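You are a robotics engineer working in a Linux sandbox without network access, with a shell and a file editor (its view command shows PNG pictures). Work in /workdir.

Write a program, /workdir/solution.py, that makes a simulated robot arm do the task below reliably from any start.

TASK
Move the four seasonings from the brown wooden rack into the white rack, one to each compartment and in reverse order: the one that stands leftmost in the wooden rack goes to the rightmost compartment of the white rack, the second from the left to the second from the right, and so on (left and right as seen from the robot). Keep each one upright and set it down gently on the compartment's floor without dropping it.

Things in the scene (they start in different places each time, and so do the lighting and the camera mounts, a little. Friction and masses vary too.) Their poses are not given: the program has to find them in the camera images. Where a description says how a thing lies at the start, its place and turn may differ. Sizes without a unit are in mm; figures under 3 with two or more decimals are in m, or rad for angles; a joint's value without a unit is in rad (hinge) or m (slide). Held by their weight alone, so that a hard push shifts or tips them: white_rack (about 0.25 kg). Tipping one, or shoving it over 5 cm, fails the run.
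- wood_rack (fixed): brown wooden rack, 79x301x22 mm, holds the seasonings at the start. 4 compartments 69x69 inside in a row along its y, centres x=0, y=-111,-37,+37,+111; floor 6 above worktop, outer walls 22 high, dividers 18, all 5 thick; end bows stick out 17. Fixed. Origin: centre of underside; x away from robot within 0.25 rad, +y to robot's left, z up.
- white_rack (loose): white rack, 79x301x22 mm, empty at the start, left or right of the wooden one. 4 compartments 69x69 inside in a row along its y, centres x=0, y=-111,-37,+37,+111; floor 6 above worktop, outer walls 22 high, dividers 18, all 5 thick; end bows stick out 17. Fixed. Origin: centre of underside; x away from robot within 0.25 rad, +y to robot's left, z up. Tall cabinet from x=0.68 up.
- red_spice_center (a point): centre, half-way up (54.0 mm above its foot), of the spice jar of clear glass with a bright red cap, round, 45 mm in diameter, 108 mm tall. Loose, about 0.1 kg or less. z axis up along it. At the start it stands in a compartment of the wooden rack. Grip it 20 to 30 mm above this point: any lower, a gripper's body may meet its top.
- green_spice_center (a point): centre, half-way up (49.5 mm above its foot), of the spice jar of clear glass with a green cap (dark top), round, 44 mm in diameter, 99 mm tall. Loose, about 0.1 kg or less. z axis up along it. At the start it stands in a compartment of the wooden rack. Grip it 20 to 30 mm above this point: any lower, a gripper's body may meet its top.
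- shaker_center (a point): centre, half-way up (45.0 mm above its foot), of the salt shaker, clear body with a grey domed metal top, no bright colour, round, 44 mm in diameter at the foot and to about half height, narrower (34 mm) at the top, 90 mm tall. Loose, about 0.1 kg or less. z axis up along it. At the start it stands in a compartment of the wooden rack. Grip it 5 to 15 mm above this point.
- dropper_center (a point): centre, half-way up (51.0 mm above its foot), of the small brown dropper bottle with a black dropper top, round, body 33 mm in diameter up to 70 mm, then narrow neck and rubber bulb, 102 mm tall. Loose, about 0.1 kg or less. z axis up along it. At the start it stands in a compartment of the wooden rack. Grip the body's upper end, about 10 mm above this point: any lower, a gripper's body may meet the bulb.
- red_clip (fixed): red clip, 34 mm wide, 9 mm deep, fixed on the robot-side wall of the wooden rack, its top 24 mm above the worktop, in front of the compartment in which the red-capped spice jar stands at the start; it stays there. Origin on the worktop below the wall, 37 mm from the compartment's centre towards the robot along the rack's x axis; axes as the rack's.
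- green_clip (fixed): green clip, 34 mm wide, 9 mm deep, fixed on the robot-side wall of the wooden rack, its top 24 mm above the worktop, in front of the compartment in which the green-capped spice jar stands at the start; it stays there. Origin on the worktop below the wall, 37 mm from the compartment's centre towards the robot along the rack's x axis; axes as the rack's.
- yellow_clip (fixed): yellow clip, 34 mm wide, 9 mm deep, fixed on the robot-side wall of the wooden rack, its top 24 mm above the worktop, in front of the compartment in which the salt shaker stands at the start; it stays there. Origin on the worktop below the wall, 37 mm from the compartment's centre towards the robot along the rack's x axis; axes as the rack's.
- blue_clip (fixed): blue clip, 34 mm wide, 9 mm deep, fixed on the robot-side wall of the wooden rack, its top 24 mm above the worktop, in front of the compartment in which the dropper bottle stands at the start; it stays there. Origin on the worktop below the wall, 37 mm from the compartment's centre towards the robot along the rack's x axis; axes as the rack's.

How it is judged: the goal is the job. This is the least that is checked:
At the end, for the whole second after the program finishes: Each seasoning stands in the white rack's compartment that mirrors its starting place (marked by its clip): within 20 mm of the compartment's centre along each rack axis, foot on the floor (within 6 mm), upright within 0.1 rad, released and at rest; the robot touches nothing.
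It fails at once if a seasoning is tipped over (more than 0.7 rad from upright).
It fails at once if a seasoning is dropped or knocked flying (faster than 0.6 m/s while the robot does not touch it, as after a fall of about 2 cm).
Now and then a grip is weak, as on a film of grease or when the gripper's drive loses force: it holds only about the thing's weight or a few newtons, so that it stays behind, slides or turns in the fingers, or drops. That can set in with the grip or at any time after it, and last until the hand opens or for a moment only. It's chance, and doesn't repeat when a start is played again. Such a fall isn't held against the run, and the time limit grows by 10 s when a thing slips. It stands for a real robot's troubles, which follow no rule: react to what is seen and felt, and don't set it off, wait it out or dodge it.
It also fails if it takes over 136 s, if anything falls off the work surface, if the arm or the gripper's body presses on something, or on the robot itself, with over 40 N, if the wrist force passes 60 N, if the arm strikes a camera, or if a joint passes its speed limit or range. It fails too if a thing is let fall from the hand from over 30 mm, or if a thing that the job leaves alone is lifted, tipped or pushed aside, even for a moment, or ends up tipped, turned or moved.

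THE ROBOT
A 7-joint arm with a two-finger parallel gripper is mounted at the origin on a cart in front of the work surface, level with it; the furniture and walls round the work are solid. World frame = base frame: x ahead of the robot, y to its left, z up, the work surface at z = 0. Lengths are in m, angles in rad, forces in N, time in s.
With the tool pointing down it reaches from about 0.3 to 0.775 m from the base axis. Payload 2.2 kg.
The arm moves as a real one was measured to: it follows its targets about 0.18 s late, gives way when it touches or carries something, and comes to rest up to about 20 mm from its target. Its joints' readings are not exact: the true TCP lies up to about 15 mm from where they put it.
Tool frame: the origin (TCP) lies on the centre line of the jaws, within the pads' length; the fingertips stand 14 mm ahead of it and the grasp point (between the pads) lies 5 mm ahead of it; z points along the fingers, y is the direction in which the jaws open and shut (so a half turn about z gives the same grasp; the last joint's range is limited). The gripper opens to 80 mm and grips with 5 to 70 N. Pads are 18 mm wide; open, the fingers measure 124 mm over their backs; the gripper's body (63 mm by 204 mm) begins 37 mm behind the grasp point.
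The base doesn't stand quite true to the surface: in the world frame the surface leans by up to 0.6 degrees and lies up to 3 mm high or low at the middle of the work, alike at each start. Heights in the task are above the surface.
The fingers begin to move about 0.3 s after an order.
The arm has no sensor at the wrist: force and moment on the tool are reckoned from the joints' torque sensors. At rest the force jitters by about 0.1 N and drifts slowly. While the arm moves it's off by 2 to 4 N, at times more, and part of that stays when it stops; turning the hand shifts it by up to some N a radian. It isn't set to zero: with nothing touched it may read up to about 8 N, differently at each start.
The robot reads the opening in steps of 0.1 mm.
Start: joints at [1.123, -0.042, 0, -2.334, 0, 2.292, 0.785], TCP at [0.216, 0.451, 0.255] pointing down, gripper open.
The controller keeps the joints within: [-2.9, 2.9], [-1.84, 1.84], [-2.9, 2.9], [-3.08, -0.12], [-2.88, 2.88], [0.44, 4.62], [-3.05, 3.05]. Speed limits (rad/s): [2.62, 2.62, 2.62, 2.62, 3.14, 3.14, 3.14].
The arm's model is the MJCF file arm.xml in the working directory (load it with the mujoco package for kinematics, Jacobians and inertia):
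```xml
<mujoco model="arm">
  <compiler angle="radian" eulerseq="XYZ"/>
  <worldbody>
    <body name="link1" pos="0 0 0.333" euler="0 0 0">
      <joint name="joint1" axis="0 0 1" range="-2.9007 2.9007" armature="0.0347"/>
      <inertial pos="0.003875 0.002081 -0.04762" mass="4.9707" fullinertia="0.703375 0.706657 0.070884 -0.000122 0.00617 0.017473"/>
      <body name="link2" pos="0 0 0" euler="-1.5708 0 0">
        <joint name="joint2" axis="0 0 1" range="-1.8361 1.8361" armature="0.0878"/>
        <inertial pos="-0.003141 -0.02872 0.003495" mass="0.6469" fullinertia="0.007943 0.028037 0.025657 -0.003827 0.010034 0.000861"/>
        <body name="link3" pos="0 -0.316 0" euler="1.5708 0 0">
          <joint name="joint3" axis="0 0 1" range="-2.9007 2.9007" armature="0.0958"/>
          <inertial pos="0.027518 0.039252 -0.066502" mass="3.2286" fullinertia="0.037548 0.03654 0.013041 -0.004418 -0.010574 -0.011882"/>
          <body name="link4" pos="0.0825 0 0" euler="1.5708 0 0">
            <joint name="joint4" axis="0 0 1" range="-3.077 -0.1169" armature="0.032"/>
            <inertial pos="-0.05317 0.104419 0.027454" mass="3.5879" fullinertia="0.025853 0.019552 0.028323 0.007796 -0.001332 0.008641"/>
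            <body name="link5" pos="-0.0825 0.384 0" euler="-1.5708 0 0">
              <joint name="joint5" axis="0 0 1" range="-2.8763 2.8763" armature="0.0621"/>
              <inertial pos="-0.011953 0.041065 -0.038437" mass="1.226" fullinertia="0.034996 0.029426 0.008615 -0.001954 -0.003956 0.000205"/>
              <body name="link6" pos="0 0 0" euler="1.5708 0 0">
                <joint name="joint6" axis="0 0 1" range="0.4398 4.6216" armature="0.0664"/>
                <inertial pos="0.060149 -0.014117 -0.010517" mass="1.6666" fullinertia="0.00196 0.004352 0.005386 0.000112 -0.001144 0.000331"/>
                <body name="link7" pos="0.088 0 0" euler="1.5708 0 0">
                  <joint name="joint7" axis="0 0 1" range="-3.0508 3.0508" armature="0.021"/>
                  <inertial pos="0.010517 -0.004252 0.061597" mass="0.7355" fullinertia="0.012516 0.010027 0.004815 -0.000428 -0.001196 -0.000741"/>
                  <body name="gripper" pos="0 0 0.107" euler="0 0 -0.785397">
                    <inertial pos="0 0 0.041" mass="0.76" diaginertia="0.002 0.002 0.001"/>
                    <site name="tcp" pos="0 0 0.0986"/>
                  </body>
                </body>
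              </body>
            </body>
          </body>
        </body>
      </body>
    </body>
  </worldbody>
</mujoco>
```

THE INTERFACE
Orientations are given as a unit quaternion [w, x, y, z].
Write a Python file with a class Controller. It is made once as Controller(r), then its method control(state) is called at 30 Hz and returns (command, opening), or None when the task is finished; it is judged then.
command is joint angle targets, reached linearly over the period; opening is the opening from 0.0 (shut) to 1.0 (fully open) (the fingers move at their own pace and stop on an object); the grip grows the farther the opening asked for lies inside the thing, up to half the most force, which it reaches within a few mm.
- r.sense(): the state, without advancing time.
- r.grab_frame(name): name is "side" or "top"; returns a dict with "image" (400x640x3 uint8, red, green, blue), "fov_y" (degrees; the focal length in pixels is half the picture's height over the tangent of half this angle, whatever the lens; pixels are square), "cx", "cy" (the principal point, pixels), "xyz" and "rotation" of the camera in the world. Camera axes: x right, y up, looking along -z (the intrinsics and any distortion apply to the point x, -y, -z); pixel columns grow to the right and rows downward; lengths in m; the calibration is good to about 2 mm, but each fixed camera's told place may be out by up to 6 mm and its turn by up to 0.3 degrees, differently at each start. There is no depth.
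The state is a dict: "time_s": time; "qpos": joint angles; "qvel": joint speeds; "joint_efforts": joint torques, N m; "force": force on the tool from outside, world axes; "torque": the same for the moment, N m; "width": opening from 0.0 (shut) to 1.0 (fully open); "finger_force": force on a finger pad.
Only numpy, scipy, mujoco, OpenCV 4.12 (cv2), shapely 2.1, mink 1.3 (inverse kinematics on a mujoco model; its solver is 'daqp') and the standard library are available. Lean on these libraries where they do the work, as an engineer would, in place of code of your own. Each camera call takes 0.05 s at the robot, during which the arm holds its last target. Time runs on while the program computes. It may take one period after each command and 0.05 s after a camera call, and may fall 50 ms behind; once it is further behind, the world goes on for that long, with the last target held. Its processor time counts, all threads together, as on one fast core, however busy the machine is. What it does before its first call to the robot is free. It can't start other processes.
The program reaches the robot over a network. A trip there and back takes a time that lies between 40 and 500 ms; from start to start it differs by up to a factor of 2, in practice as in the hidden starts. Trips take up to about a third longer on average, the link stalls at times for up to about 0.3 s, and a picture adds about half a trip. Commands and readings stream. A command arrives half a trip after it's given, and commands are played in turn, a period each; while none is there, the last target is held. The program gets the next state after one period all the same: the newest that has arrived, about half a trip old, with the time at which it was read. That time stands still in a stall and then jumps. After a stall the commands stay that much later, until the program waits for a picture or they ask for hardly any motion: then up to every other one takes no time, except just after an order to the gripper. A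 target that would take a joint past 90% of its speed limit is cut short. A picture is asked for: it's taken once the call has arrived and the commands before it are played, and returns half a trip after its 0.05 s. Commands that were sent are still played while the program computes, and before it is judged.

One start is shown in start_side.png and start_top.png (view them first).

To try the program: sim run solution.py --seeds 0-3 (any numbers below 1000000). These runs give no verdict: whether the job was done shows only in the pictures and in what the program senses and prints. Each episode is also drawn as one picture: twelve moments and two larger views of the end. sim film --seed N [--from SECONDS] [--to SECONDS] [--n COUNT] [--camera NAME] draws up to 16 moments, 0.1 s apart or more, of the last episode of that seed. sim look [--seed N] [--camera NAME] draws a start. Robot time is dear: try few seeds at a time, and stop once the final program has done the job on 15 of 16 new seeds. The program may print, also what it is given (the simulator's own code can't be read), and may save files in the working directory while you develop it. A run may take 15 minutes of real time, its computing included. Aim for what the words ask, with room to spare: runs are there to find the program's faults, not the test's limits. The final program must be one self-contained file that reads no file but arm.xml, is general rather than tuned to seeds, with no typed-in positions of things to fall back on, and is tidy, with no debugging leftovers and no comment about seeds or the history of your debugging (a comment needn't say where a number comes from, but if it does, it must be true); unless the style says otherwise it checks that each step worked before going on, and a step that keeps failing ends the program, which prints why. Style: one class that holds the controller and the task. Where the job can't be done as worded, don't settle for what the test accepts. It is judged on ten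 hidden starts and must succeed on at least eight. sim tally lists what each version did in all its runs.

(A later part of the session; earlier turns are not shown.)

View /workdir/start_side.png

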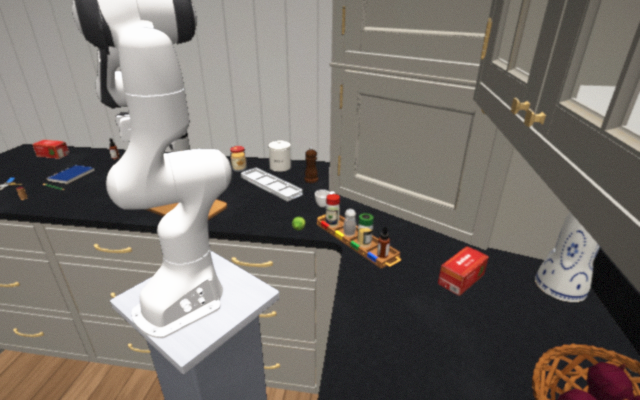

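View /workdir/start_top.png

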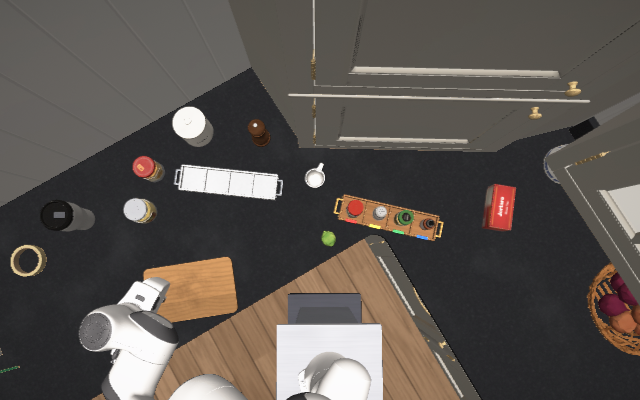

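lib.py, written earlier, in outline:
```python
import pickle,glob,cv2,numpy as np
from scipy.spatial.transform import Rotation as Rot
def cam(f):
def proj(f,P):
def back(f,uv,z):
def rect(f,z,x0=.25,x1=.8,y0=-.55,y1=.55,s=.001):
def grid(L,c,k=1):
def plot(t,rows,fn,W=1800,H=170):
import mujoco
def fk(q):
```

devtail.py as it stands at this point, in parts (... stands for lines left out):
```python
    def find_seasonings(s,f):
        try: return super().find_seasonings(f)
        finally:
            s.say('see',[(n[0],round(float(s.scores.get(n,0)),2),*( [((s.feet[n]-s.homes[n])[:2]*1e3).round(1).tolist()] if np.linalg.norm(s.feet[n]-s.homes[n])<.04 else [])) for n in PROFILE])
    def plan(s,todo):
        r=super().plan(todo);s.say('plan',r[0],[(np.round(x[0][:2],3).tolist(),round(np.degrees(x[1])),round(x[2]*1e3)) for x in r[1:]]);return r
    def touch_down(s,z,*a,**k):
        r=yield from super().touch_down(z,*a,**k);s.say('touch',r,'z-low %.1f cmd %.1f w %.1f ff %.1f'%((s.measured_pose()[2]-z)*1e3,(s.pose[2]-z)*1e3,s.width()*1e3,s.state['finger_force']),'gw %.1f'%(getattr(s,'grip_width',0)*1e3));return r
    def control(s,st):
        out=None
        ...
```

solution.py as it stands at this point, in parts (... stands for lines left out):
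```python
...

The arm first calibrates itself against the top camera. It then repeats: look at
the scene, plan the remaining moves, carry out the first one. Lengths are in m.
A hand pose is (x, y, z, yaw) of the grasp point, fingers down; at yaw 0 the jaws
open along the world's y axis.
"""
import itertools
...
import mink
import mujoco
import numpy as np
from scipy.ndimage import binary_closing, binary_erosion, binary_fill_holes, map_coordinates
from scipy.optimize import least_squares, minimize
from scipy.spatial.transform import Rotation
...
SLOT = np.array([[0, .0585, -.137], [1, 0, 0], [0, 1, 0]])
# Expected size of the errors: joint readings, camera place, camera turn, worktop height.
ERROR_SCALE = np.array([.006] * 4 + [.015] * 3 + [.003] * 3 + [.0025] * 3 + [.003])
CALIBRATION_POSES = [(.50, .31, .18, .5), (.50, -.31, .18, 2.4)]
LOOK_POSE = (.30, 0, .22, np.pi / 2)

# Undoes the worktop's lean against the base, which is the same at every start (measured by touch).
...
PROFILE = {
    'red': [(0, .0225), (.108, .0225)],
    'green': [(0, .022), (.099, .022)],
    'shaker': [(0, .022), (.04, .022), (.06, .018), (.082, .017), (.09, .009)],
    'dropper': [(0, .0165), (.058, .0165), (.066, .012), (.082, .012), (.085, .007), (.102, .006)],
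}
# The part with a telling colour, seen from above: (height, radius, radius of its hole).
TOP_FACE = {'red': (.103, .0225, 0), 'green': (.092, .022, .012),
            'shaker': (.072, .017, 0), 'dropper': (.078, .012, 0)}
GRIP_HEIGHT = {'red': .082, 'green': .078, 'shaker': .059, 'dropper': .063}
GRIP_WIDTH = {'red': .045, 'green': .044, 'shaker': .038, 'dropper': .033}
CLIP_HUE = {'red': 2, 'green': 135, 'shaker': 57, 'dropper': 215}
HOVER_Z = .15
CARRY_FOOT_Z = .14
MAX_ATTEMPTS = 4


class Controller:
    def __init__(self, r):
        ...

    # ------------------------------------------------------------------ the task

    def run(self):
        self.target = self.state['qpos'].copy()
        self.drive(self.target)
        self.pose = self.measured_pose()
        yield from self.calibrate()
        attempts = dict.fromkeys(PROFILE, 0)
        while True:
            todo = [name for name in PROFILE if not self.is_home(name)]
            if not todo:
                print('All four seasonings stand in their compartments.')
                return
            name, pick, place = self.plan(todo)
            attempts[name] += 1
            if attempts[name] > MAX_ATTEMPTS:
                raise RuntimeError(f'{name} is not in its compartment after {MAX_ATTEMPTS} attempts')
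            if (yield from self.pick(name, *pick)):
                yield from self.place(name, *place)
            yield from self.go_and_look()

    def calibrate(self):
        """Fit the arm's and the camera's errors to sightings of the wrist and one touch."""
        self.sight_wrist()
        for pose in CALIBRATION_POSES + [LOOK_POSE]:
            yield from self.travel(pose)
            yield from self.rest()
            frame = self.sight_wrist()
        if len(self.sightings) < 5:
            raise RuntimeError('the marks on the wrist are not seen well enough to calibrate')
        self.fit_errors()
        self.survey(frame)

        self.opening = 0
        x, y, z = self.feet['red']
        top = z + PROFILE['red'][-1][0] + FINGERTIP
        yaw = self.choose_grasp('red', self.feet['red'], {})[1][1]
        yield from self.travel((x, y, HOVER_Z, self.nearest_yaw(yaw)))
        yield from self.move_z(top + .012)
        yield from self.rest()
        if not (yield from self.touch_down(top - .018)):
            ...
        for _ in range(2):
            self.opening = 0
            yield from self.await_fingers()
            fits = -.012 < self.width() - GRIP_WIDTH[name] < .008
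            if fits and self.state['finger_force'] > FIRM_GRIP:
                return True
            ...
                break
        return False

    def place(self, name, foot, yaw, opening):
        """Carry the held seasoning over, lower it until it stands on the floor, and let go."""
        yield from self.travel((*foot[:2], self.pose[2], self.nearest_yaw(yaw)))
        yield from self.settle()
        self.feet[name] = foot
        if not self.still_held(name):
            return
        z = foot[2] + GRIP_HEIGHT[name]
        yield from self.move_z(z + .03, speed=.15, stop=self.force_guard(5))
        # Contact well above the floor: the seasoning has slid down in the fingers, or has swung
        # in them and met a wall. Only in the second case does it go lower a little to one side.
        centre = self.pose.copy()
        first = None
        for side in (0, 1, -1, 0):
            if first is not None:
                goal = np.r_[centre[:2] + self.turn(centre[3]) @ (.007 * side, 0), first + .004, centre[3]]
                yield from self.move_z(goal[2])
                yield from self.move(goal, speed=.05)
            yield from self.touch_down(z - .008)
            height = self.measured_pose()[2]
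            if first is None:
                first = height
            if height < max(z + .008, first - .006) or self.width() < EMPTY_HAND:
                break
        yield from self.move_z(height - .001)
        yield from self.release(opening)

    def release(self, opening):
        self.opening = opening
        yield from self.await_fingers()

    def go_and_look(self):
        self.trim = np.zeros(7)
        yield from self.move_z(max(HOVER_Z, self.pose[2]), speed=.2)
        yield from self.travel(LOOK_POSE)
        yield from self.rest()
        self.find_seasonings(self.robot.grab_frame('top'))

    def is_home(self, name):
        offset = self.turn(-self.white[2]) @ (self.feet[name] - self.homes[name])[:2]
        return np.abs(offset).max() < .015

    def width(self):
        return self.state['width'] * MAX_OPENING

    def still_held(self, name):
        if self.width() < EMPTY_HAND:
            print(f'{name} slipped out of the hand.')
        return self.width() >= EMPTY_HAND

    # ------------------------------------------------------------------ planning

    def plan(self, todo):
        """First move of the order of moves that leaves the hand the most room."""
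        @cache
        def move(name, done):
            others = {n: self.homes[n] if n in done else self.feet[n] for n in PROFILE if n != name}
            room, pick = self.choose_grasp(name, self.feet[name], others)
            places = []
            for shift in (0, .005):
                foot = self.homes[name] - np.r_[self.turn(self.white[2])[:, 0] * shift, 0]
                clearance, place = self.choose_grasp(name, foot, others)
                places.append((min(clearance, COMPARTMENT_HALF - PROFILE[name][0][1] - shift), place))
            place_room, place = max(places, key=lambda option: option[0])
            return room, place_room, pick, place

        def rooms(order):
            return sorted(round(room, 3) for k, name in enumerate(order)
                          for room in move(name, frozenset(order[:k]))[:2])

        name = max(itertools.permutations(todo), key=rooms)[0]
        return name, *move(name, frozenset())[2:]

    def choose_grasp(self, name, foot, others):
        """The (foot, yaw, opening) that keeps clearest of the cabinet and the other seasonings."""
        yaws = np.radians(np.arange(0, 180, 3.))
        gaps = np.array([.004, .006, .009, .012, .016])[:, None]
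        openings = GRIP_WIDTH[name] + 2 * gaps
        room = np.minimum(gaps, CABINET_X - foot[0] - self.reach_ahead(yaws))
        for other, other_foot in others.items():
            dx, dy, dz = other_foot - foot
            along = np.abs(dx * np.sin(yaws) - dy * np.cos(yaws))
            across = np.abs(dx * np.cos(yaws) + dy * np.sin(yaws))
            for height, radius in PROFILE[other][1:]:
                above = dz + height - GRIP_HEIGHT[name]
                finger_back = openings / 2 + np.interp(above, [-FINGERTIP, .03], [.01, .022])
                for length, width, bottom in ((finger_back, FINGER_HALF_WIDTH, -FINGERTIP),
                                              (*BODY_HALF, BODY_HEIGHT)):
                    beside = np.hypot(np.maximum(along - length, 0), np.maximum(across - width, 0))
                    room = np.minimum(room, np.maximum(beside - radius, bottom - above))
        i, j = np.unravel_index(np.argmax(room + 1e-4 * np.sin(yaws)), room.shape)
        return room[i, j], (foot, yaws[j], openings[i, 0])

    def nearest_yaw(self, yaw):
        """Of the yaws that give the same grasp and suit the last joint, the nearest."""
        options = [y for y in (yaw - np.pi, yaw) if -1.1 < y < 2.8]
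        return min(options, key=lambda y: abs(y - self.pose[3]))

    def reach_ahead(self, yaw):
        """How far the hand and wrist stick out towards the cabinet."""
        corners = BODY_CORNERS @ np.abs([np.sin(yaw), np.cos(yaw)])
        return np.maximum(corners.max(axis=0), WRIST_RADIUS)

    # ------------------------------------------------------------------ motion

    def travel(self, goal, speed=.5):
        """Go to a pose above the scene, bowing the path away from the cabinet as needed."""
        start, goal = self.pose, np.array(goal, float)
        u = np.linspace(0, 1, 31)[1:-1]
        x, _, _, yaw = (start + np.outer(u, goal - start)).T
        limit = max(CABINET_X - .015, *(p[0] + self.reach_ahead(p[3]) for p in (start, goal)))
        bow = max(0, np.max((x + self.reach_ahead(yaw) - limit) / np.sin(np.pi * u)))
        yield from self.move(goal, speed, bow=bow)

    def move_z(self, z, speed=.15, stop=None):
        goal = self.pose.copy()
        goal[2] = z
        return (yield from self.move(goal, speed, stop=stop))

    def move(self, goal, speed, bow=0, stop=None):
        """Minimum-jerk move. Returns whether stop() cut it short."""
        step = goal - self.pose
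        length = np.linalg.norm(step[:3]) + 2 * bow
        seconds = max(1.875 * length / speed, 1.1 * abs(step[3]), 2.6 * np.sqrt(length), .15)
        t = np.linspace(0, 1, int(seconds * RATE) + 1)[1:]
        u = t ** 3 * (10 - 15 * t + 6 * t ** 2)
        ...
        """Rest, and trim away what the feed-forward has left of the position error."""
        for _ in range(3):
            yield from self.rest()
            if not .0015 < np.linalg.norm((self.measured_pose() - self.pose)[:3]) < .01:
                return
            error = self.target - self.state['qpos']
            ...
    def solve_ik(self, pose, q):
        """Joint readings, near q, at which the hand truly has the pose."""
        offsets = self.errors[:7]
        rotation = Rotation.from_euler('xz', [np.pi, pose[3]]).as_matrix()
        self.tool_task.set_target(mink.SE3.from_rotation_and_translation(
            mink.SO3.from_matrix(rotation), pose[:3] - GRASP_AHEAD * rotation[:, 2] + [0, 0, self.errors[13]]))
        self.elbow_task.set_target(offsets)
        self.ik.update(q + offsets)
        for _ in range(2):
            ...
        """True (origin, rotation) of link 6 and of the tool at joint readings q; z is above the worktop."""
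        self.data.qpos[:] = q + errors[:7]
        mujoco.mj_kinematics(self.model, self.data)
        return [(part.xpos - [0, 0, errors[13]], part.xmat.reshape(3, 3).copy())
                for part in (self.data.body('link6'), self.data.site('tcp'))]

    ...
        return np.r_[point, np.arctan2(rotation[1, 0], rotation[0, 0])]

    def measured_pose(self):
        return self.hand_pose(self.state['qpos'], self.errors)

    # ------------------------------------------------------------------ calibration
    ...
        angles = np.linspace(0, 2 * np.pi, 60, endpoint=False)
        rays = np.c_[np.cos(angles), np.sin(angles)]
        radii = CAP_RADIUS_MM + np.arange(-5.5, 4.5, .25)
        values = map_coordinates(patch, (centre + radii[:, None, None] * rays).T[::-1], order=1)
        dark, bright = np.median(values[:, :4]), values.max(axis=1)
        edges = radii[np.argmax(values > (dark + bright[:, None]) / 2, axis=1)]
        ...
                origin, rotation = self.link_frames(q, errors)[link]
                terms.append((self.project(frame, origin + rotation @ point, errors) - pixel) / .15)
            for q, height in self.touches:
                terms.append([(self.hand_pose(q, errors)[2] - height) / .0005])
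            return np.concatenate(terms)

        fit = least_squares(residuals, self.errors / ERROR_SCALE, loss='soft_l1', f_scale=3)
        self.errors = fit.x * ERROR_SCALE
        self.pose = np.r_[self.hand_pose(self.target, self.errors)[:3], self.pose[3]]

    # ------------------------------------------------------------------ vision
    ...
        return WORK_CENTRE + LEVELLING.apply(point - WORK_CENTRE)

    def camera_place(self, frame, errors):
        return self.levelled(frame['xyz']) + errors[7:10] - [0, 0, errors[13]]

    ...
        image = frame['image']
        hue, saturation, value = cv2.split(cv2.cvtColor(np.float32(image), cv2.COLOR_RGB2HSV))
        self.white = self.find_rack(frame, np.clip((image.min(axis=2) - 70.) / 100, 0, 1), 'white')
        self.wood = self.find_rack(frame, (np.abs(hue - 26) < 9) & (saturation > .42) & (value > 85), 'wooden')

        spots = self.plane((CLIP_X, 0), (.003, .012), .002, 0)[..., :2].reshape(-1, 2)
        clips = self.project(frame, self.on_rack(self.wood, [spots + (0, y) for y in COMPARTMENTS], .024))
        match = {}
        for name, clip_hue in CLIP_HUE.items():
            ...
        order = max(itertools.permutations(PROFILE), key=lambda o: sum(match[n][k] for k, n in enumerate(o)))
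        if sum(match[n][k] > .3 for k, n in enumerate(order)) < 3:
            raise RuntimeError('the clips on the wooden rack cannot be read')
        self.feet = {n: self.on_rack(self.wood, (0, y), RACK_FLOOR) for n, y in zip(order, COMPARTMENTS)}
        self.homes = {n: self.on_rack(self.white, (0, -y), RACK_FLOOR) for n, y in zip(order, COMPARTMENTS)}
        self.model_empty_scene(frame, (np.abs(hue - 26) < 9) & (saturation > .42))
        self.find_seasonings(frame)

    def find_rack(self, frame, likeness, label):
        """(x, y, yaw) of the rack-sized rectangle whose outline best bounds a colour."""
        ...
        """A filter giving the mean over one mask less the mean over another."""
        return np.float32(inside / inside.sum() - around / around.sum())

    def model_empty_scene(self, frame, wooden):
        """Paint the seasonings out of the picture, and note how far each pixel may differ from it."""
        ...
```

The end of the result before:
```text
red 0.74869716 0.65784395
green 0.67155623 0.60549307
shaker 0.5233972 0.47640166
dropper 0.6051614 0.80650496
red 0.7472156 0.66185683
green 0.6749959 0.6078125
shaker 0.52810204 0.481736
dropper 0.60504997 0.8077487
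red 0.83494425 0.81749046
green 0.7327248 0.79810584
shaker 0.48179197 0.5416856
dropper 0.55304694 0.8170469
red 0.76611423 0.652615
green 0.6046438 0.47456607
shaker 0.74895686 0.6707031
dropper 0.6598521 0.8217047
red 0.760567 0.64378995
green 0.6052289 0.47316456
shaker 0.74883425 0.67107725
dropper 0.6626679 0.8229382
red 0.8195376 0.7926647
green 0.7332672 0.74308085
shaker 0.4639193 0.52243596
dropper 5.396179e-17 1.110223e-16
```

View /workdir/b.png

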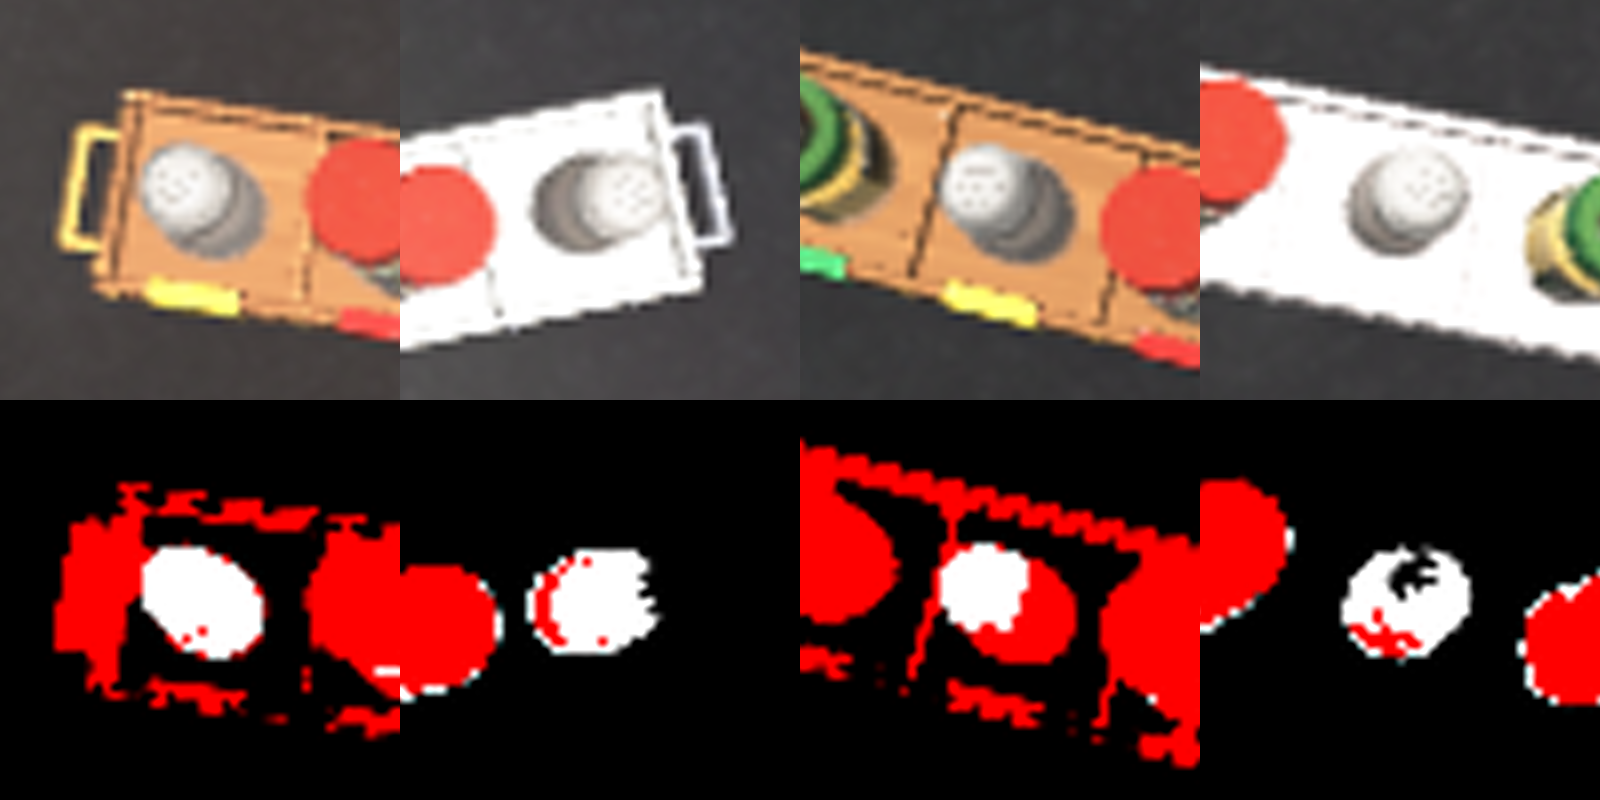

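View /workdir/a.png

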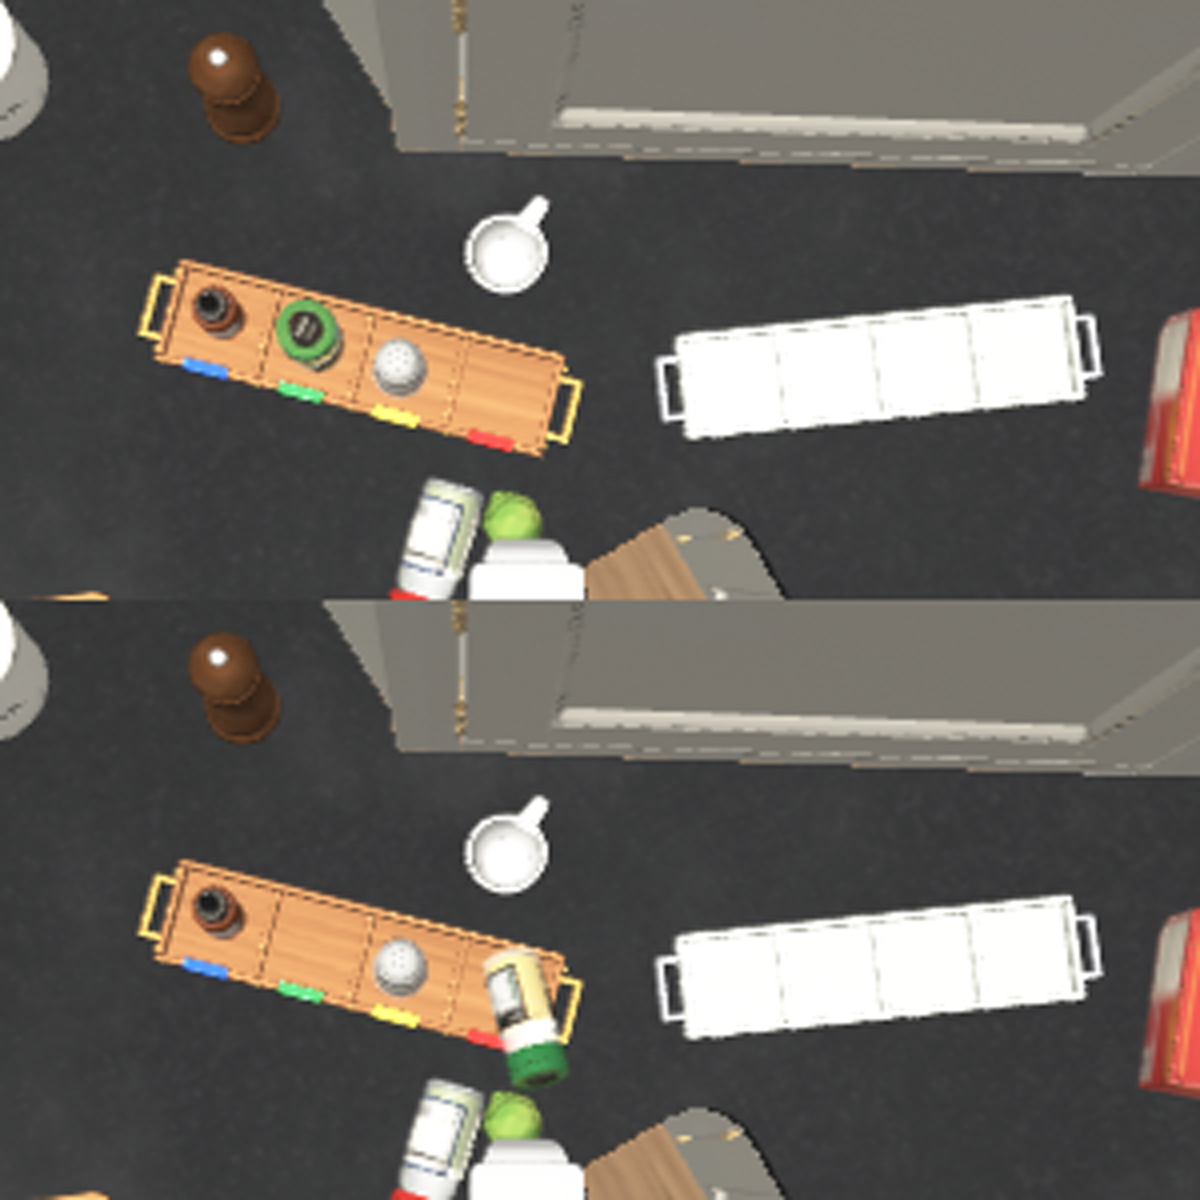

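```bash
cd /workdir; cp solution.py v1.py; python - <<'E'
s=open('solution.py').read()
def R(a,b):
    global s
    assert a in s,a
    s=s.replace(a,b)
def F(name,nxt,new):
    global s
    a=s.index('    def %s('%name);b=s.index(nxt,a+10) if nxt else len(s);s=s[:a]+new+s[b:]
R("from scipy.ndimage import binary_closing, binary_erosion, binary_fill_holes, map_coordinates","from scipy import ndimage")
R("values = map_coordinates","values = ndimage.map_coordinates")
R("""A hand pose is (x, y, z, yaw) of the grasp point, fingers down; at yaw 0 the jaws
open along the world's y axis.""","""A hand pose is (x, y, z, yaw, pitch) of the grasp point, with z above the worktop.
At yaw 0 the jaws open along y. At pitch 0 the fingers point down; pitch turns them
away from the base.""")
R("[(.50, .31, .18, .5), (.50, -.31, .18, 2.4)]","[(.50, .31, .18, .5, 0), (.50, -.31, .18, 2.4, 0)]")
R("(.30, 0, .22, np.pi / 2)","(.30, 0, .22, np.pi / 2, 0)")
a=s.index("# The part with a telling");b=s.index("GRIP_HEIGHT = {")
s=s[:a]+"""# Height from which upwards each seasoning has its telling colour.
COLOURED_FROM = {'red': .088, 'green': .08, 'shaker': 0, 'dropper': .066}
"""+s[b:]
R("MAX_ATTEMPTS = 4\n","MAX_ATTEMPTS = 4\nUP = np.array([0, 0, 1.])\n")
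R("'shaker': [(0, .022), (.04, .022), (.06, .018), (.082, .017), (.09, .009)]","'shaker': [(0, .022), (.035, .022), (.055, .018), (.08, .017), (.09, .009)]")
F('run','    def calibrate','''    def run(self):
        self.target = self.state['qpos'].copy()
        self.drive(self.target)
        self.pose = self.measured_pose()
        yield from self.calibrate()
        attempts = dict.fromkeys(PROFILE, 0)
        while self.fallen or not all(map(self.is_home, PROFILE)):
            name, job = self.next_job()
            attempts[name] += 1
            if attempts[name] > MAX_ATTEMPTS:
                raise RuntimeError(f'{name} is not in its compartment after {MAX_ATTEMPTS} attempts')
            yield from job
            yield from self.go_and_look()
        print('All four seasonings stand in their compartments.')

    def next_job(self):
        """Stand up a fallen seasoning if the hand can get at it; otherwise move a standing one."""
        for name in self.fallen:
            grasp = self.choose_lying_grasp(name)
            if grasp:
                return name, self.stand_up(name, *grasp)
        todo = [name for name in self.feet if not self.is_home(name) and all(
            np.linalg.norm((centre - self.homes[name])[:2]) > .085 for centre, _ in self.fallen.values())]
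        if not todo:
            raise RuntimeError(f'the hand has no room to pick up the fallen {", ".join(self.fallen)}')
        name, pick, place = self.plan(todo)
        return name, self.transfer(name, pick, place)

''')
R("""        x, y, z = self.feet['red']
        top = z + PROFILE['red'][-1][0] + FINGERTIP
        yaw = self.choose_grasp('red', self.feet['red'], {})[1][1]
        yield from self.travel((x, y, HOVER_Z, self.nearest_yaw(yaw)))
""","""        foot, yaw, _ = self.choose_grasp('red', self.feet['red'], {})[1]
        top = foot[2] + PROFILE['red'][-1][0] + FINGERTIP
        yield from self.travel(self.above(foot, HOVER_Z, yaw))
""")
F('pick','    def grip','''    def transfer(self, name, pick, place):
        foot, yaw, opening = pick
        if (yield from self.take(name, foot + GRIP_HEIGHT[name] * UP, yaw, opening)):
            yield from self.move_z(CARRY_FOOT_Z + GRIP_HEIGHT[name], speed=.2)
            if self.still_held(name):
                yield from self.place(name, *place)

    def take(self, name, point, yaw, opening):
        """Come down on a point of a seasoning and grip it. Returns whether the grip is sound."""
        self.opening = opening
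        yield from self.travel(self.above(point, HOVER_Z, yaw))
        yield from self.settle()
        yield from self.await_fingers()
        if (yield from self.move_z(point[2], speed=.12, stop=self.force_guard(7))):
            print(f'The hand met something on its way down to {name}.')
            return False
        yield from self.rest()
        return (yield from self.grip(name, opening))

''')
R("GRIP_WIDTH[name] < .008","GRIP_WIDTH[name] < .01")
F('place','    def release','''    def place(self, name, foot, yaw, opening):
        """Carry the held seasoning over, lower it until it stands on the floor, and let go."""
        yield from self.travel(self.above(foot, self.pose[2], yaw))
        yield from self.settle()
        self.feet[name] = foot
        if not self.still_held(name):
            return
        z = foot[2] + GRIP_HEIGHT[name]
        yield from self.move_z(z + .03, stop=self.force_guard(5))
        yield from self.touch_down(z - .008)
        contact = self.measured_pose()[2]
        if contact > z + .008:
            # The seasoning has either slid down in the fingers, or swung in them and met a wall.
            # In the second case it goes lower a little to one side.
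            centre = self.pose[:2].copy()
            for side in (.007, -.007, 0):
                yield from self.move_z(contact + .004)
                xy = centre + self.turn(self.pose[3]) @ (side, 0)
                yield from self.move(np.r_[xy, self.pose[2:]], speed=.05)
                yield from self.touch_down(z - .008)
                if self.measured_pose()[2] < contact - .006:
                    break
        yield from self.let_go(opening)

    def stand_up(self, name, point, yaw, along):
        """Stand a lying seasoning on a free part of the worktop.

        It is laid there with its head towards the base and gripped anew with the hand pitched
        by 45 degrees, so that half a turn of the last joint brings it upright.
        """
        print(f'Standing {name} up again.')
        axis = self.fallen[name][1]
        radius = PROFILE[name][0][1]
        opening = 2 * radius + .024
        spot = self.find_free_spot(point)
        bearing = np.arctan2(spot[1], spot[0])
        if not (yield from self.take(name, point, yaw, opening)):
            return
        head_first = self.turn(self.pose[3])[:, 0] @ axis[:2] > 0
        laid, upright = (bearing + np.pi, bearing) if head_first else (bearing, bearing + np.pi)
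        outwards = np.array([np.cos(bearing), np.sin(bearing)])
        yield from self.move_z(HOVER_Z + .03, speed=.2)
        yield from self.travel((*spot + (GRIP_HEIGHT[name] - along) * outwards, self.pose[2], laid, 0))
        yield from self.move_z(radius + .03, stop=self.force_guard(5))
        if not self.still_held(name):
            return
        yield from self.touch_down(radius - .006)
        self.opening = self.width() - .0008
        yield from self.move_z(radius - .004, speed=.03)
        yield from self.rest()
        yield from self.let_go(opening)

        yield from self.move(np.r_[spot, radius + .002, laid, np.pi / 4], speed=.1)
        yield from self.settle()
        if (yield from self.grip(name, opening)):
            yield from self.move_z(HOVER_Z, speed=.2)
            yield from self.move(np.r_[self.pose[:3], upright, np.pi / 4], speed=.1)
            yield from self.move_z(GRIP_HEIGHT[name] + .02, stop=self.force_guard(5))
            yield from self.touch_down(GRIP_HEIGHT[name] - .015)
            yield from self.let_go(MAX_OPENING)
        yield from self.move(self.pose + np.r_[-.04 * outwards, .04, 0, 0], speed=.15)

    def let_go(self, opening):
        """Stop pressing down, then open."""
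        yield from self.move_z(self.measured_pose()[2] - .001)
        yield from self.release(opening)

''')
R("for n in PROFILE if n != name}","for n in self.feet if n != name}")
F('choose_grasp','    def reach_ahead','''    def choose_grasp(self, name, foot, others):
        """Room, and the (foot, yaw, opening) that leaves the hand the most of it."""
        yaws = np.radians(np.arange(0, 180, 3.))
        gaps = np.array([.004, .006, .009, .012, .016])[:, None]
        openings = GRIP_WIDTH[name] + 2 * gaps
        room = np.minimum(gaps, self.room(foot + GRIP_HEIGHT[name] * UP, yaws, openings, others))
        i, j = np.unravel_index(np.argmax(room + 1e-4 * np.sin(yaws)), room.shape)
        return room[i, j], (foot, yaws[j], openings[i, 0])

    def choose_lying_grasp(self, name):
        """(point, yaw, the point's distance from the foot) for gripping a lying seasoning, or None."""
        centre, axis = self.fallen[name]
        yaw = np.arctan2(axis[1], axis[0])
        length, radius = PROFILE[name][-1][0], PROFILE[name][0][1]
        fingers = self.plane((0, 0), (FINGER_HALF_WIDTH + .004, radius + .03), .003, 0)[..., :2]
        fingers = fingers[np.abs(fingers[..., 1]) > radius]
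        for along in length * np.array([.45, .3, .55, .2]):
            point = centre + (along - length / 2) * axis
            tips = self.in_scene(np.r_[point[:2], yaw], fingers, .02)
            clear = self.sample(np.float32(self.worktop), self.project(self.scene, tips[None]))[0] > .5
            if (np.mean(clear | self.over_rack(tips, .022)) > .97
                    and self.room(point, yaw, 2 * radius + .024, self.feet) > .002):
                return point, yaw, along
        return None

    def room(self, point, yaw, opening, others):
        """Clearance of the hand, fingers down at a point, from the cabinet and standing seasonings."""
        room = CABINET_X - point[0] - self.reach_ahead(yaw)
        for other, foot in others.items():
            dx, dy, dz = foot - point
            along = np.abs(dx * np.sin(yaw) - dy * np.cos(yaw))
            across = np.abs(dx * np.cos(yaw) + dy * np.sin(yaw))
            for height, radius in PROFILE[other][1:]:
                above = dz + height
                finger_back = opening / 2 + np.interp(above, [-FINGERTIP, .03], [.01, .022])
                for length, width, bottom in ((finger_back, FINGER_HALF_WIDTH, -FINGERTIP),
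                                              (*BODY_HALF, BODY_HEIGHT)):
                    beside = np.hypot(np.maximum(along - length, 0), np.maximum(across - width, 0))
                    room = np.minimum(room, np.maximum(beside - radius, bottom - above))
        return room

    def above(self, point, z, yaw):
        """The pose over a point with the jaws as at a yaw, for the least turn the last joint allows."""
        bearing = np.arctan2(point[1], point[0])
        options = [y for y in yaw + np.pi * np.arange(-2, 3) if abs(np.pi / 4 + bearing - y) < 2.6]
        return *point[:2], z, min(options, key=lambda y: abs(y - self.pose[3])), 0

''')
R("x, _, _, yaw = (start + np.outer(u, goal - start)).T","x, yaw = (start + np.outer(u, goal - start)).T[[0, 3]]")
R("1.1 * abs(step[3]), ","1.1 * abs(step[3]), 2.2 * abs(step[4]), ")
R("        rotation = Rotation.from_euler('xz', [np.pi, pose[3]]).as_matrix()\n","""        bearing = np.arctan2(pose[1], pose[0])
        pitch = Rotation.from_rotvec(pose[4] * np.array([np.sin(bearing), -np.cos(bearing), 0]))
        rotation = (pitch * Rotation.from_euler('xz', [np.pi, pose[3]])).as_matrix()
""")
R("""        self.tool_task.set_target(mink.SE3.from_rotation_and_translation(
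            mink.SO3.from_matrix(rotation), pose[:3] - GRASP_AHEAD * rotation[:, 2] + [0, 0, self.errors[13]]))
""","""        tcp = pose[:3] - GRASP_AHEAD * rotation[:, 2] + self.errors[13] * UP
        self.tool_task.set_target(mink.SE3.from_rotation_and_translation(mink.SO3.from_matrix(rotation), tcp))
""")
F('hand_pose','    # ----','''    def grasp_point(self, q, errors):
        origin, rotation = self.link_frames(q, errors)[1]
        return origin + GRASP_AHEAD * rotation[:, 2]

    def measured_point(self):
        return self.grasp_point(self.state['qpos'], self.errors)

''')
R("""        self.pose = self.measured_pose()
""","""        rotation = self.link_frames(self.target, self.errors)[1][1]
        self.pose = np.r_[self.measured_point(), np.arctan2(rotation[1, 0], rotation[0, 0]), 0]
""")
R("(self.measured_pose() - self.pose)[:3]","self.measured_point() - self.pose[:3]")
R("measured_pose()","measured_point()")
R("self.pose = np.r_[self.hand_pose(self.target, self.errors)[:3], self.pose[3]]","self.pose = np.r_[self.grasp_point(self.target, self.errors), self.pose[3:]]")
R("self.hand_pose(","self.grasp_point(")
R("[0, 0, errors[13]]","errors[13] * UP")
R("self.on_rack(","self.in_scene(")
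F('on_rack','    def plane','''    def in_scene(self, place, points, z):
        """Scene points at height z from (x, y) in the frame of a place (x, y, yaw)."""
        xy = place[:2] + np.asarray(points) @ self.turn(place[2]).T
        return np.concatenate([xy, np.full_like(xy[..., :1], z)], axis=-1)

    def over_rack(self, points, margin=0):
        return np.any([(np.abs((points[..., :2] - rack[:2]) @ self.turn(rack[2])) < RACK_HALF + margin).all(axis=-1)
                       for rack in (self.wood, self.white)], axis=0)

''')
R("""        self.wood = self.find_rack(frame, (np.abs(hue - 26) < 9) & (saturation > .42) & (value > 85), 'wooden')
""","""        wooden = (np.abs(hue - 26) < 9) & (saturation > .42) & (value > 85)
        self.wood = self.find_rack(frame, wooden, 'wooden')
""")
R("""        self.model_empty_scene(frame, (np.abs(hue - 26) < 9) & (saturation > .42))
        self.find_seasonings(frame)
""","""        self.model_empty_scene(frame, wooden)
        self.find_seasonings(frame)
        if self.fallen:
            raise RuntimeError('not all seasonings are seen standing in the wooden rack')
""")
F('model_empty_scene',None,'''    def covered(self, frame, points):
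        """The pixels inside the convex outline of some points."""
        hull = cv2.convexHull(np.int32(self.project(frame, points).reshape(-1, 2).round()))
        return cv2.fillConvexPoly(np.zeros(frame['image'].shape[:2], np.uint8), hull, 1) > 0

    def rings(self, name, centre, axis, lowest=0, margin=0):
        """Rings of points round a seasoning, from a height upwards."""
        heights, radii = np.transpose(PROFILE[name])
        levels = np.r_[lowest, heights[heights > lowest]]
        side = np.cross(axis, (1, 0, 0) if axis[2] else UP)
        angles = np.linspace(0, 2 * np.pi, 32, endpoint=False)
        circle = np.outer(np.cos(angles), side) + np.outer(np.sin(angles), np.cross(axis, side))
        return np.array([centre + (h - heights[-1] / 2) * axis + (np.interp(h, heights, radii) + margin) * circle
                         for h in levels])

    def centre(self, name, foot):
        return foot + PROFILE[name][-1][0] / 2 * UP

    def model_empty_scene(self, frame, wooden):
        """Paint the seasonings out of the picture, and note how far each pixel may differ from it."""
        corners = np.array([(1, 1), (1, -1), (-1, 1), (-1, -1)]) * RACK_HALF
        rack = self.covered(frame, self.in_scene(self.wood, corners, RACK_HEIGHT))
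        around = ndimage.binary_dilation(rack, iterations=12) & ~rack
        hidden = np.any([self.covered(frame, self.rings(name, self.centre(name, foot), UP, margin=.011))
                         for name, foot in self.feet.items()], axis=0)
        self.scene = frame
        self.empty = np.float32(frame['image'])
        worktop_colour = np.percentile(self.empty[around], 35, axis=0)
        self.empty[hidden & rack] = np.median(self.empty[rack & wooden], axis=0)
        self.empty[hidden & ~rack] = worktop_colour
        self.worktop = np.abs(self.empty - worktop_colour).max(axis=2) < 18
        edges = cv2.morphologyEx(self.empty, cv2.MORPH_GRADIENT, np.ones((3, 3))).max(axis=2)
        self.tolerance = np.where(hidden, 35, 9) + .3 * edges

    def find_free_spot(self, near):
        """The (x, y) nearest to a point at which the worktop is bare for the hand's length all round."""
        grid = self.plane((.4, 0), (.35, .8), .005, 0)
        bare = self.sample(np.float32(self.worktop), self.project(self.scene, grid)) > .5
        for thing in [*self.feet.values(), *(centre for centre, _ in self.fallen.values())]:
            bare &= np.linalg.norm((grid - thing)[..., :2], axis=2) > .03
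        room = ndimage.distance_transform_edt(np.pad(bare, 1))[1:-1, 1:-1] * .005
        reach = np.linalg.norm(grid, axis=2)
        spots = grid[(room > BODY_HALF[0] + .015) & (reach > .48) & (reach < .62)]
        if not len(spots):
            raise RuntimeError('there is no free spot on which to stand a fallen seasoning up')
        return spots[np.linalg.norm(spots - near, axis=1).argmin(), :2]

    def find_seasonings(self, frame):
        """Update self.feet (the standing seasonings) and self.fallen (centre and axis of the others)."""
        image = np.float32(frame['image'])
        change = np.abs(image - self.empty).max(axis=2) / self.tolerance
        solid = ndimage.binary_opening(change > 1, np.ones((2, 2))) | (change > 1) & (self.tolerance < 20)
        solid = ndimage.binary_fill_holes(ndimage.binary_closing(solid, np.ones((3, 3))))
        solid = ndimage.binary_opening(solid, np.ones((3, 3)))
        hue, saturation, value = cv2.split(cv2.cvtColor(image, cv2.COLOR_RGB2HSV))
        colours = {
            'red': ((hue < 14) | (hue > 345)) & (saturation > .55),
            'green': ndimage.binary_fill_holes((np.abs(hue - 122) < 32) & (saturation > .28)),
            'shaker': (saturation < .25) & (value > 60),
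            'dropper': (saturation < .35) & (value < 125),
        }

        def match(name, centre, axis):
            return self.match(frame, name, centre, axis, solid, solid & colours[name])

        found = {name: match(name, self.centre(name, foot), UP) for name, foot in self.feet.items()}
        doubtful = [name for name in PROFILE if name not in found or found[name][0] < .55]
        for name in PROFILE.keys() - doubtful:
            solid &= ~self.covered(frame, self.rings(name, *found[name][1:], margin=.003))
        for name in doubtful:
            options = [found[name]] if name in found else []
            for xy in self.find_blobs(frame, solid):
                on_rack = self.over_rack(xy)
                standing = self.centre(name, np.r_[xy, RACK_FLOOR * on_rack])
                lying = np.r_[xy, PROFILE[name][0][1] + .016 * on_rack]
                options.append(match(name, standing, UP))
                options += [match(name, lying, np.array([np.cos(a), np.sin(a), 0]))
                            for a in np.radians(np.arange(0, 360, 6))]
            found[name] = max(options, key=lambda option: option[0], default=(0,))
            if found[name][0] < .35:
                raise RuntimeError(f'{name} is nowhere to be seen')
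        self.scores = {name: f[0] for name, f in found.items()}
        self.feet = {name: centre - self.centre(name, 0) for name, (_, centre, axis) in found.items() if axis[2]}
        self.fallen = {name: (centre, axis) for name, (_, centre, axis) in found.items() if not axis[2]}

    def find_blobs(self, frame, mask):
        """(x, y) of the three largest patches of a mask that could be a seasoning within reach."""
        grid = self.plane((.43, 0), (.27, .65), .002, .035)
        labels, count = ndimage.label(self.sample(np.float32(mask), self.project(frame, grid)) > .5)
        blobs = sorted((grid[labels == k] for k in range(1, count + 1)), key=len, reverse=True)
        return [blob.mean(axis=0)[:2] for blob in blobs[:3] if len(blob) > 120]

    def match(self, frame, name, near, axis, solid, coloured):
        """(score, centre, axis) of the best fit within 25 mm of a seasoning's outline and coloured part."""
        camera = self.camera_place(frame, self.errors)
        pixels = self.project(frame, self.plane(near[:2], (.1, .1), .001, near[2]))
        scores = 0
        for mask, lowest in ((solid, 0), (coloured, COLOURED_FROM[name])):
            rays = self.rings(name, near, axis, lowest) - camera
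            flat = camera + rays * (near[2] - camera[2]) / rays[..., 2:] - near
            corners = np.int32(((flat[..., 1::-1] * 1000 + 75) * 16).round())
            shape = np.zeros((151, 151), np.uint8)
            for pair in zip(corners, corners[1:]):
                cv2.fillConvexPoly(shape, cv2.convexHull(np.vstack(pair)), 1, shift=4)
            inward, outward = (cv2.distanceTransform(m, cv2.DIST_L2, 5) for m in (shape, 1 - shape))
            kernel = self.contrast((inward > 0) & (inward < 9), (outward > 0) & (outward < 7))
            scores = scores + cv2.matchTemplate(self.sample(np.float32(mask), pixels), kernel, cv2.TM_CCORR) / 2
        row, column = np.unravel_index(scores.argmax(), scores.shape)
        return scores.max(), near + np.array([row - 25, column - 25, 0]) * .001, axis
''')
open('solution.py','w').write(s)
d=open('devtail.py').read()
d=d.replace("measured_pose()","measured_point()").replace("for n in PROFILE])","for n in s.feet],{n:(c.round(3),a.round(2),s.scores[n]) for n,(c,a) in s.fallen.items()} or '')").replace(",'gw %.1f'%(getattr(s,'grip_width',0)*1e3)","").replace("s.log=[];","s.log=[];s.fallen={};")
open('devtail.py','w').write(d)
E
cat > t7.py <<'E'
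from lib import *
import solution as S,sys,time
for fn in sys.argv[1:]:
    D=pickle.load(open(fn,'rb'));log=D['log'];F=[x for x in D['frames'] if x[1]=='top'];c=S.Controller(None)
    if len(F)>12 or len(F)<5: continue
    for t,n,f,q in F[:4]:
        class R:
            grab_frame=lambda s,n:f;sense=lambda s:{'qpos':q}
        c.robot=R();c.sight_wrist()
    c.target=q;c.pose=np.zeros(5)
    T=np.array([l[0]['time_s'] for l in log]);k=min((i for i in range(len(log)) if log[i][2]==0 and T[i]<13 and log[i][0]['width']<.02),key=lambda i:log[i][3][2]-1e-7*i)
    c.touches=[(log[k][0]['qpos'],.123)];c.fit_errors();c.survey(F[3][2]);print(fn,{n:round(float(v),2) for n,v in c.scores.items()},c.find_free_spot(c.homes['red']),c.find_free_spot(c.feet['red']))
    for (t0,*_),(t1,_,f,_) in zip(F[3:],F[4:]):
        I=[i for i in range(len(log)) if t0<T[i]<t1 and log[i][0]['finger_force']>20]
        if not I: continue
        a,b=[np.r_[c.grasp_point(log[i][0]['qpos'],c.errors),log[i][1][3]] for i in(I[0],I[-1])]
        n=min(c.feet,key=lambda n:np.linalg.norm(c.feet[n][:2]-a[:2]));p0=c.feet[n].copy();c.feet[n]=np.r_[b[:2],.006];t=time.process_time();c.find_seasonings(f);t=time.process_time()-t
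        if c.fallen: print('   ',c.fallen,c.scores,t,[c.choose_lying_grasp(n) for n in c.fallen]);continue
        e0=c.turn(-a[3])@(p0-a[:3])[:2]*1e3;e1=c.turn(-b[3])@(c.feet[n]-b[:3])[:2]*1e3
        if abs(a[1]-b[1])>.01:print('  ',n,'dy %.2f yaw %.1f %.1f'%(b[1]-a[1],a[3],b[3]),'across change %.1f along %.1f'%(e1[0]-e0[0],e1[1]),'score %.2f min %.2f cpu %.2f'%(c.scores[n],min(c.scores.values()),t))
E
python t7.py data/run_*
```

```text
data/run_1799221963447843451.pkl {'green': 0.68, 'red': 0.77, 'dropper': 0.72, 'shaker': 0.63} [ 0.35 -0.35] [ 0.355 -0.355]
   red dy 0.57 yaw 1.6 1.6 across change -3.5 along 1.0 score 0.76 min 0.64 cpu 0.20
   green dy 0.71 yaw 1.6 1.6 across change -0.6 along 1.0 score 0.74 min 0.64 cpu 0.19
data/run_1799221972926720873.pkl {'red': 0.8, 'shaker': 0.67, 'green': 0.76, 'dropper': 0.73} [ 0.375 -0.335] [0.47 0.37]
   red dy -0.17 yaw 1.6 1.6 across change 1.2 along 2.0 score 0.75 min 0.65 cpu 0.20
   green dy -0.46 yaw 1.6 1.6 across change 1.7 along 1.0 score 0.76 min 0.65 cpu 0.20
data/run_1799222612674737176.pkl {'red': 0.72, 'dropper': 0.7, 'green': 0.76, 'shaker': 0.67} [0.47  0.385] [ 0.31 -0.38]
   shaker dy 0.15 yaw 1.6 1.6 across change 2.0 along 0.0 score 0.71 min 0.70 cpu 0.16
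data/run_1799222614743247941.pkl {'shaker': 0.59, 'red': 0.81, 'dropper': 0.71, 'green': 0.73} [ 0.42 -0.31] [ 0.42 -0.31]
   shaker dy -0.26 yaw 1.6 0.2 across change -1.4 along -2.9 score 0.61 min 0.61 cpu 0.19
data/run_1799222640239362715.pkl {'dropper': 0.74, 'shaker': 0.55, 'green': 0.75, 'red': 0.77} [ 0.41 -0.36] [0.49 0.35]
   red dy -0.71 yaw 0.2 1.0 across change 1.2 along 2.2 score 0.80 min 0.55 cpu 2.34
   green dy -0.57 yaw 0.2 0.9 across change 0.4 along 2.8 score 0.75 min 0.55 cpu 3.02
data/run_1799222649574514692.pkl {'shaker': 0.54, 'dropper': 0.69, 'green': 0.72, 'red': 0.81} [0.59 0.17] [ 0.39 -0.33]
   red dy 0.36 yaw 1.0 1.6 across change 0.2 along 1.0 score 0.77 min 0.54 cpu 2.40
   green dy 0.51 yaw 1.6 1.6 across change -1.1 along -0.0 score 0.75 min 0.54 cpu 3.53
   shaker dy 0.80 yaw 1.6 1.6 across change 4.9 along -1.0 score 0.56 min 0.56 cpu 0.21
data/run_1799222750534999926.pkl {'green': 0.73, 'dropper': 0.74, 'red': 0.8, 'shaker': 0.64} [ 0.35 -0.35] [ 0.35 -0.35]
   red dy 0.33 yaw 1.6 1.6 across change -2.7 along 1.0 score 0.78 min 0.64 cpu 0.21
   green dy 0.63 yaw 1.6 1.6 across change -3.2 along 1.0 score 0.72 min 0.66 cpu 0.21
   shaker dy 0.19 yaw 1.6 1.6 across change 1.9 along 0.0 score 0.81 min 0.73 cpu 0.19
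data/run_1799222788580214115.pkl {'red': 0.78, 'green': 0.74, 'dropper': 0.71, 'shaker': 0.6} [ 0.325 -0.36 ] [ 0.325 -0.36 ]
   red dy -0.22 yaw 1.6 1.6 across change 1.2 along 1.0 score 0.77 min 0.60 cpu 0.19
   green dy -0.37 yaw 0.9 1.6 across change 0.8 along 1.0 score 0.74 min 0.60 cpu 0.19
   shaker dy -0.67 yaw 0.8 1.6 across change -5.2 along -0.0 score 0.61 min 0.61 cpu 0.20
data/run_1799223463386145027.pkl {'red': 0.74, 'green': 0.71, 'shaker': 0.55, 'dropper': 0.79} [ 0.395 -0.325] [ 0.395 -0.325]
   red dy 0.74 yaw 1.6 1.6 across change -3.5 along 1.0 score 0.73 min 0.55 cpu 2.26
   green dy 0.60 yaw 1.6 1.4 across change -3.0 along 0.6 score 0.70 min 0.55 cpu 1.23
   shaker dy 0.45 yaw 0.9 1.6 across change 0.8 along 0.0 score 0.69 min 0.69 cpu 0.19
   dropper dy 0.31 yaw 0.7 1.6 across change -0.3 along 1.0 score 0.73 min 0.69 cpu 0.19
data/run_1799223463478585446.pkl {'red': 0.74, 'green': 0.74, 'shaker': 0.61, 'dropper': 0.74} [ 0.34  -0.355] [ 0.355 -0.37 ]
   red dy 0.70 yaw 1.6 1.6 across change -2.8 along -0.0 score 0.78 min 0.60 cpu 0.19
   green dy 0.55 yaw 1.6 1.6 across change -2.1 along 1.0 score 0.72 min 0.60 cpu 0.19
   shaker dy 0.41 yaw 1.6 1.4 across change 3.4 along 0.4 score 0.63 min 0.63 cpu 0.18
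   dropper dy 0.26 yaw 1.6 1.6 across change -1.4 along 1.0 score 0.71 min 0.65 cpu 0.19
data/run_1799223469737382215.pkl {'dropper': 0.73, 'red': 0.81, 'shaker': 0.65, 'green': 0.64} [ 0.35 -0.35] [ 0.35 -0.35]
   red dy -0.39 yaw 1.6 1.6 across change 1.6 along 2.0 score 0.76 min 0.65 cpu 0.19
   green dy -0.67 yaw 0.6 1.6 across change 0.6 along 2.0 score 0.74 min 0.65 cpu 0.19
   shaker dy -0.53 yaw 0.9 1.6 across change -3.8 along -0.0 score 0.59 min 0.59 cpu 0.20
data/run_1799223472670110997.pkl {'dropper': 0.71, 'green': 0.73, 'red': 0.79, 'shaker': 0.57} [ 0.345 -0.41 ] [0.44  0.215]
   red dy -0.44 yaw 0.5 1.6 across change 2.5 along 2.0 score 0.72 min 0.56 cpu 0.19
   green dy -0.29 yaw 0.7 1.7 across change 3.1 along 0.7 score 0.70 min 0.56 cpu 0.19
   shaker dy -0.59 yaw 0.3 1.6 across change -3.7 along -1.0 score 0.56 min 0.56 cpu 0.21
   dropper dy -0.15 yaw 0.9 1.6 across change 1.5 along 1.0 score 0.65 min 0.55 cpu 0.21
data/run_1799223757780797981.pkl {'red': 0.8, 'shaker': 0.65, 'green': 0.76, 'dropper': 0.72} [ 0.375 -0.335] [0.47 0.37]
    {'red': (array([0.387, 0.056, 0.022]), array([-0.951,  0.309,  0.   ]))} {'red': np.float32(0.78484225), 'shaker': np.float32(0.6501028), 'green': np.float32(0.76248276), 'dropper': np.float32(0.73540497)} 3.3251361319999972 [None]
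    {'green': (array([ 0.492, -0.01 ,  0.038]), array([-0.978, -0.208,  0.   ])), 'red': (array([0.387, 0.054, 0.022]), array([-0.951,  0.309,  0.   ]))} {'shaker': np.float32(0.6599273), 'green': np.float32(0.6338755), 'dropper': np.float32(0.7323339), 'red': np.float32(0.7883204)} 6.392506306999998 [(array([ 0.488, -0.011,  0.038]), np.float64(-2.9321531433504737), np.float64(0.054450000000000005)), None]
```

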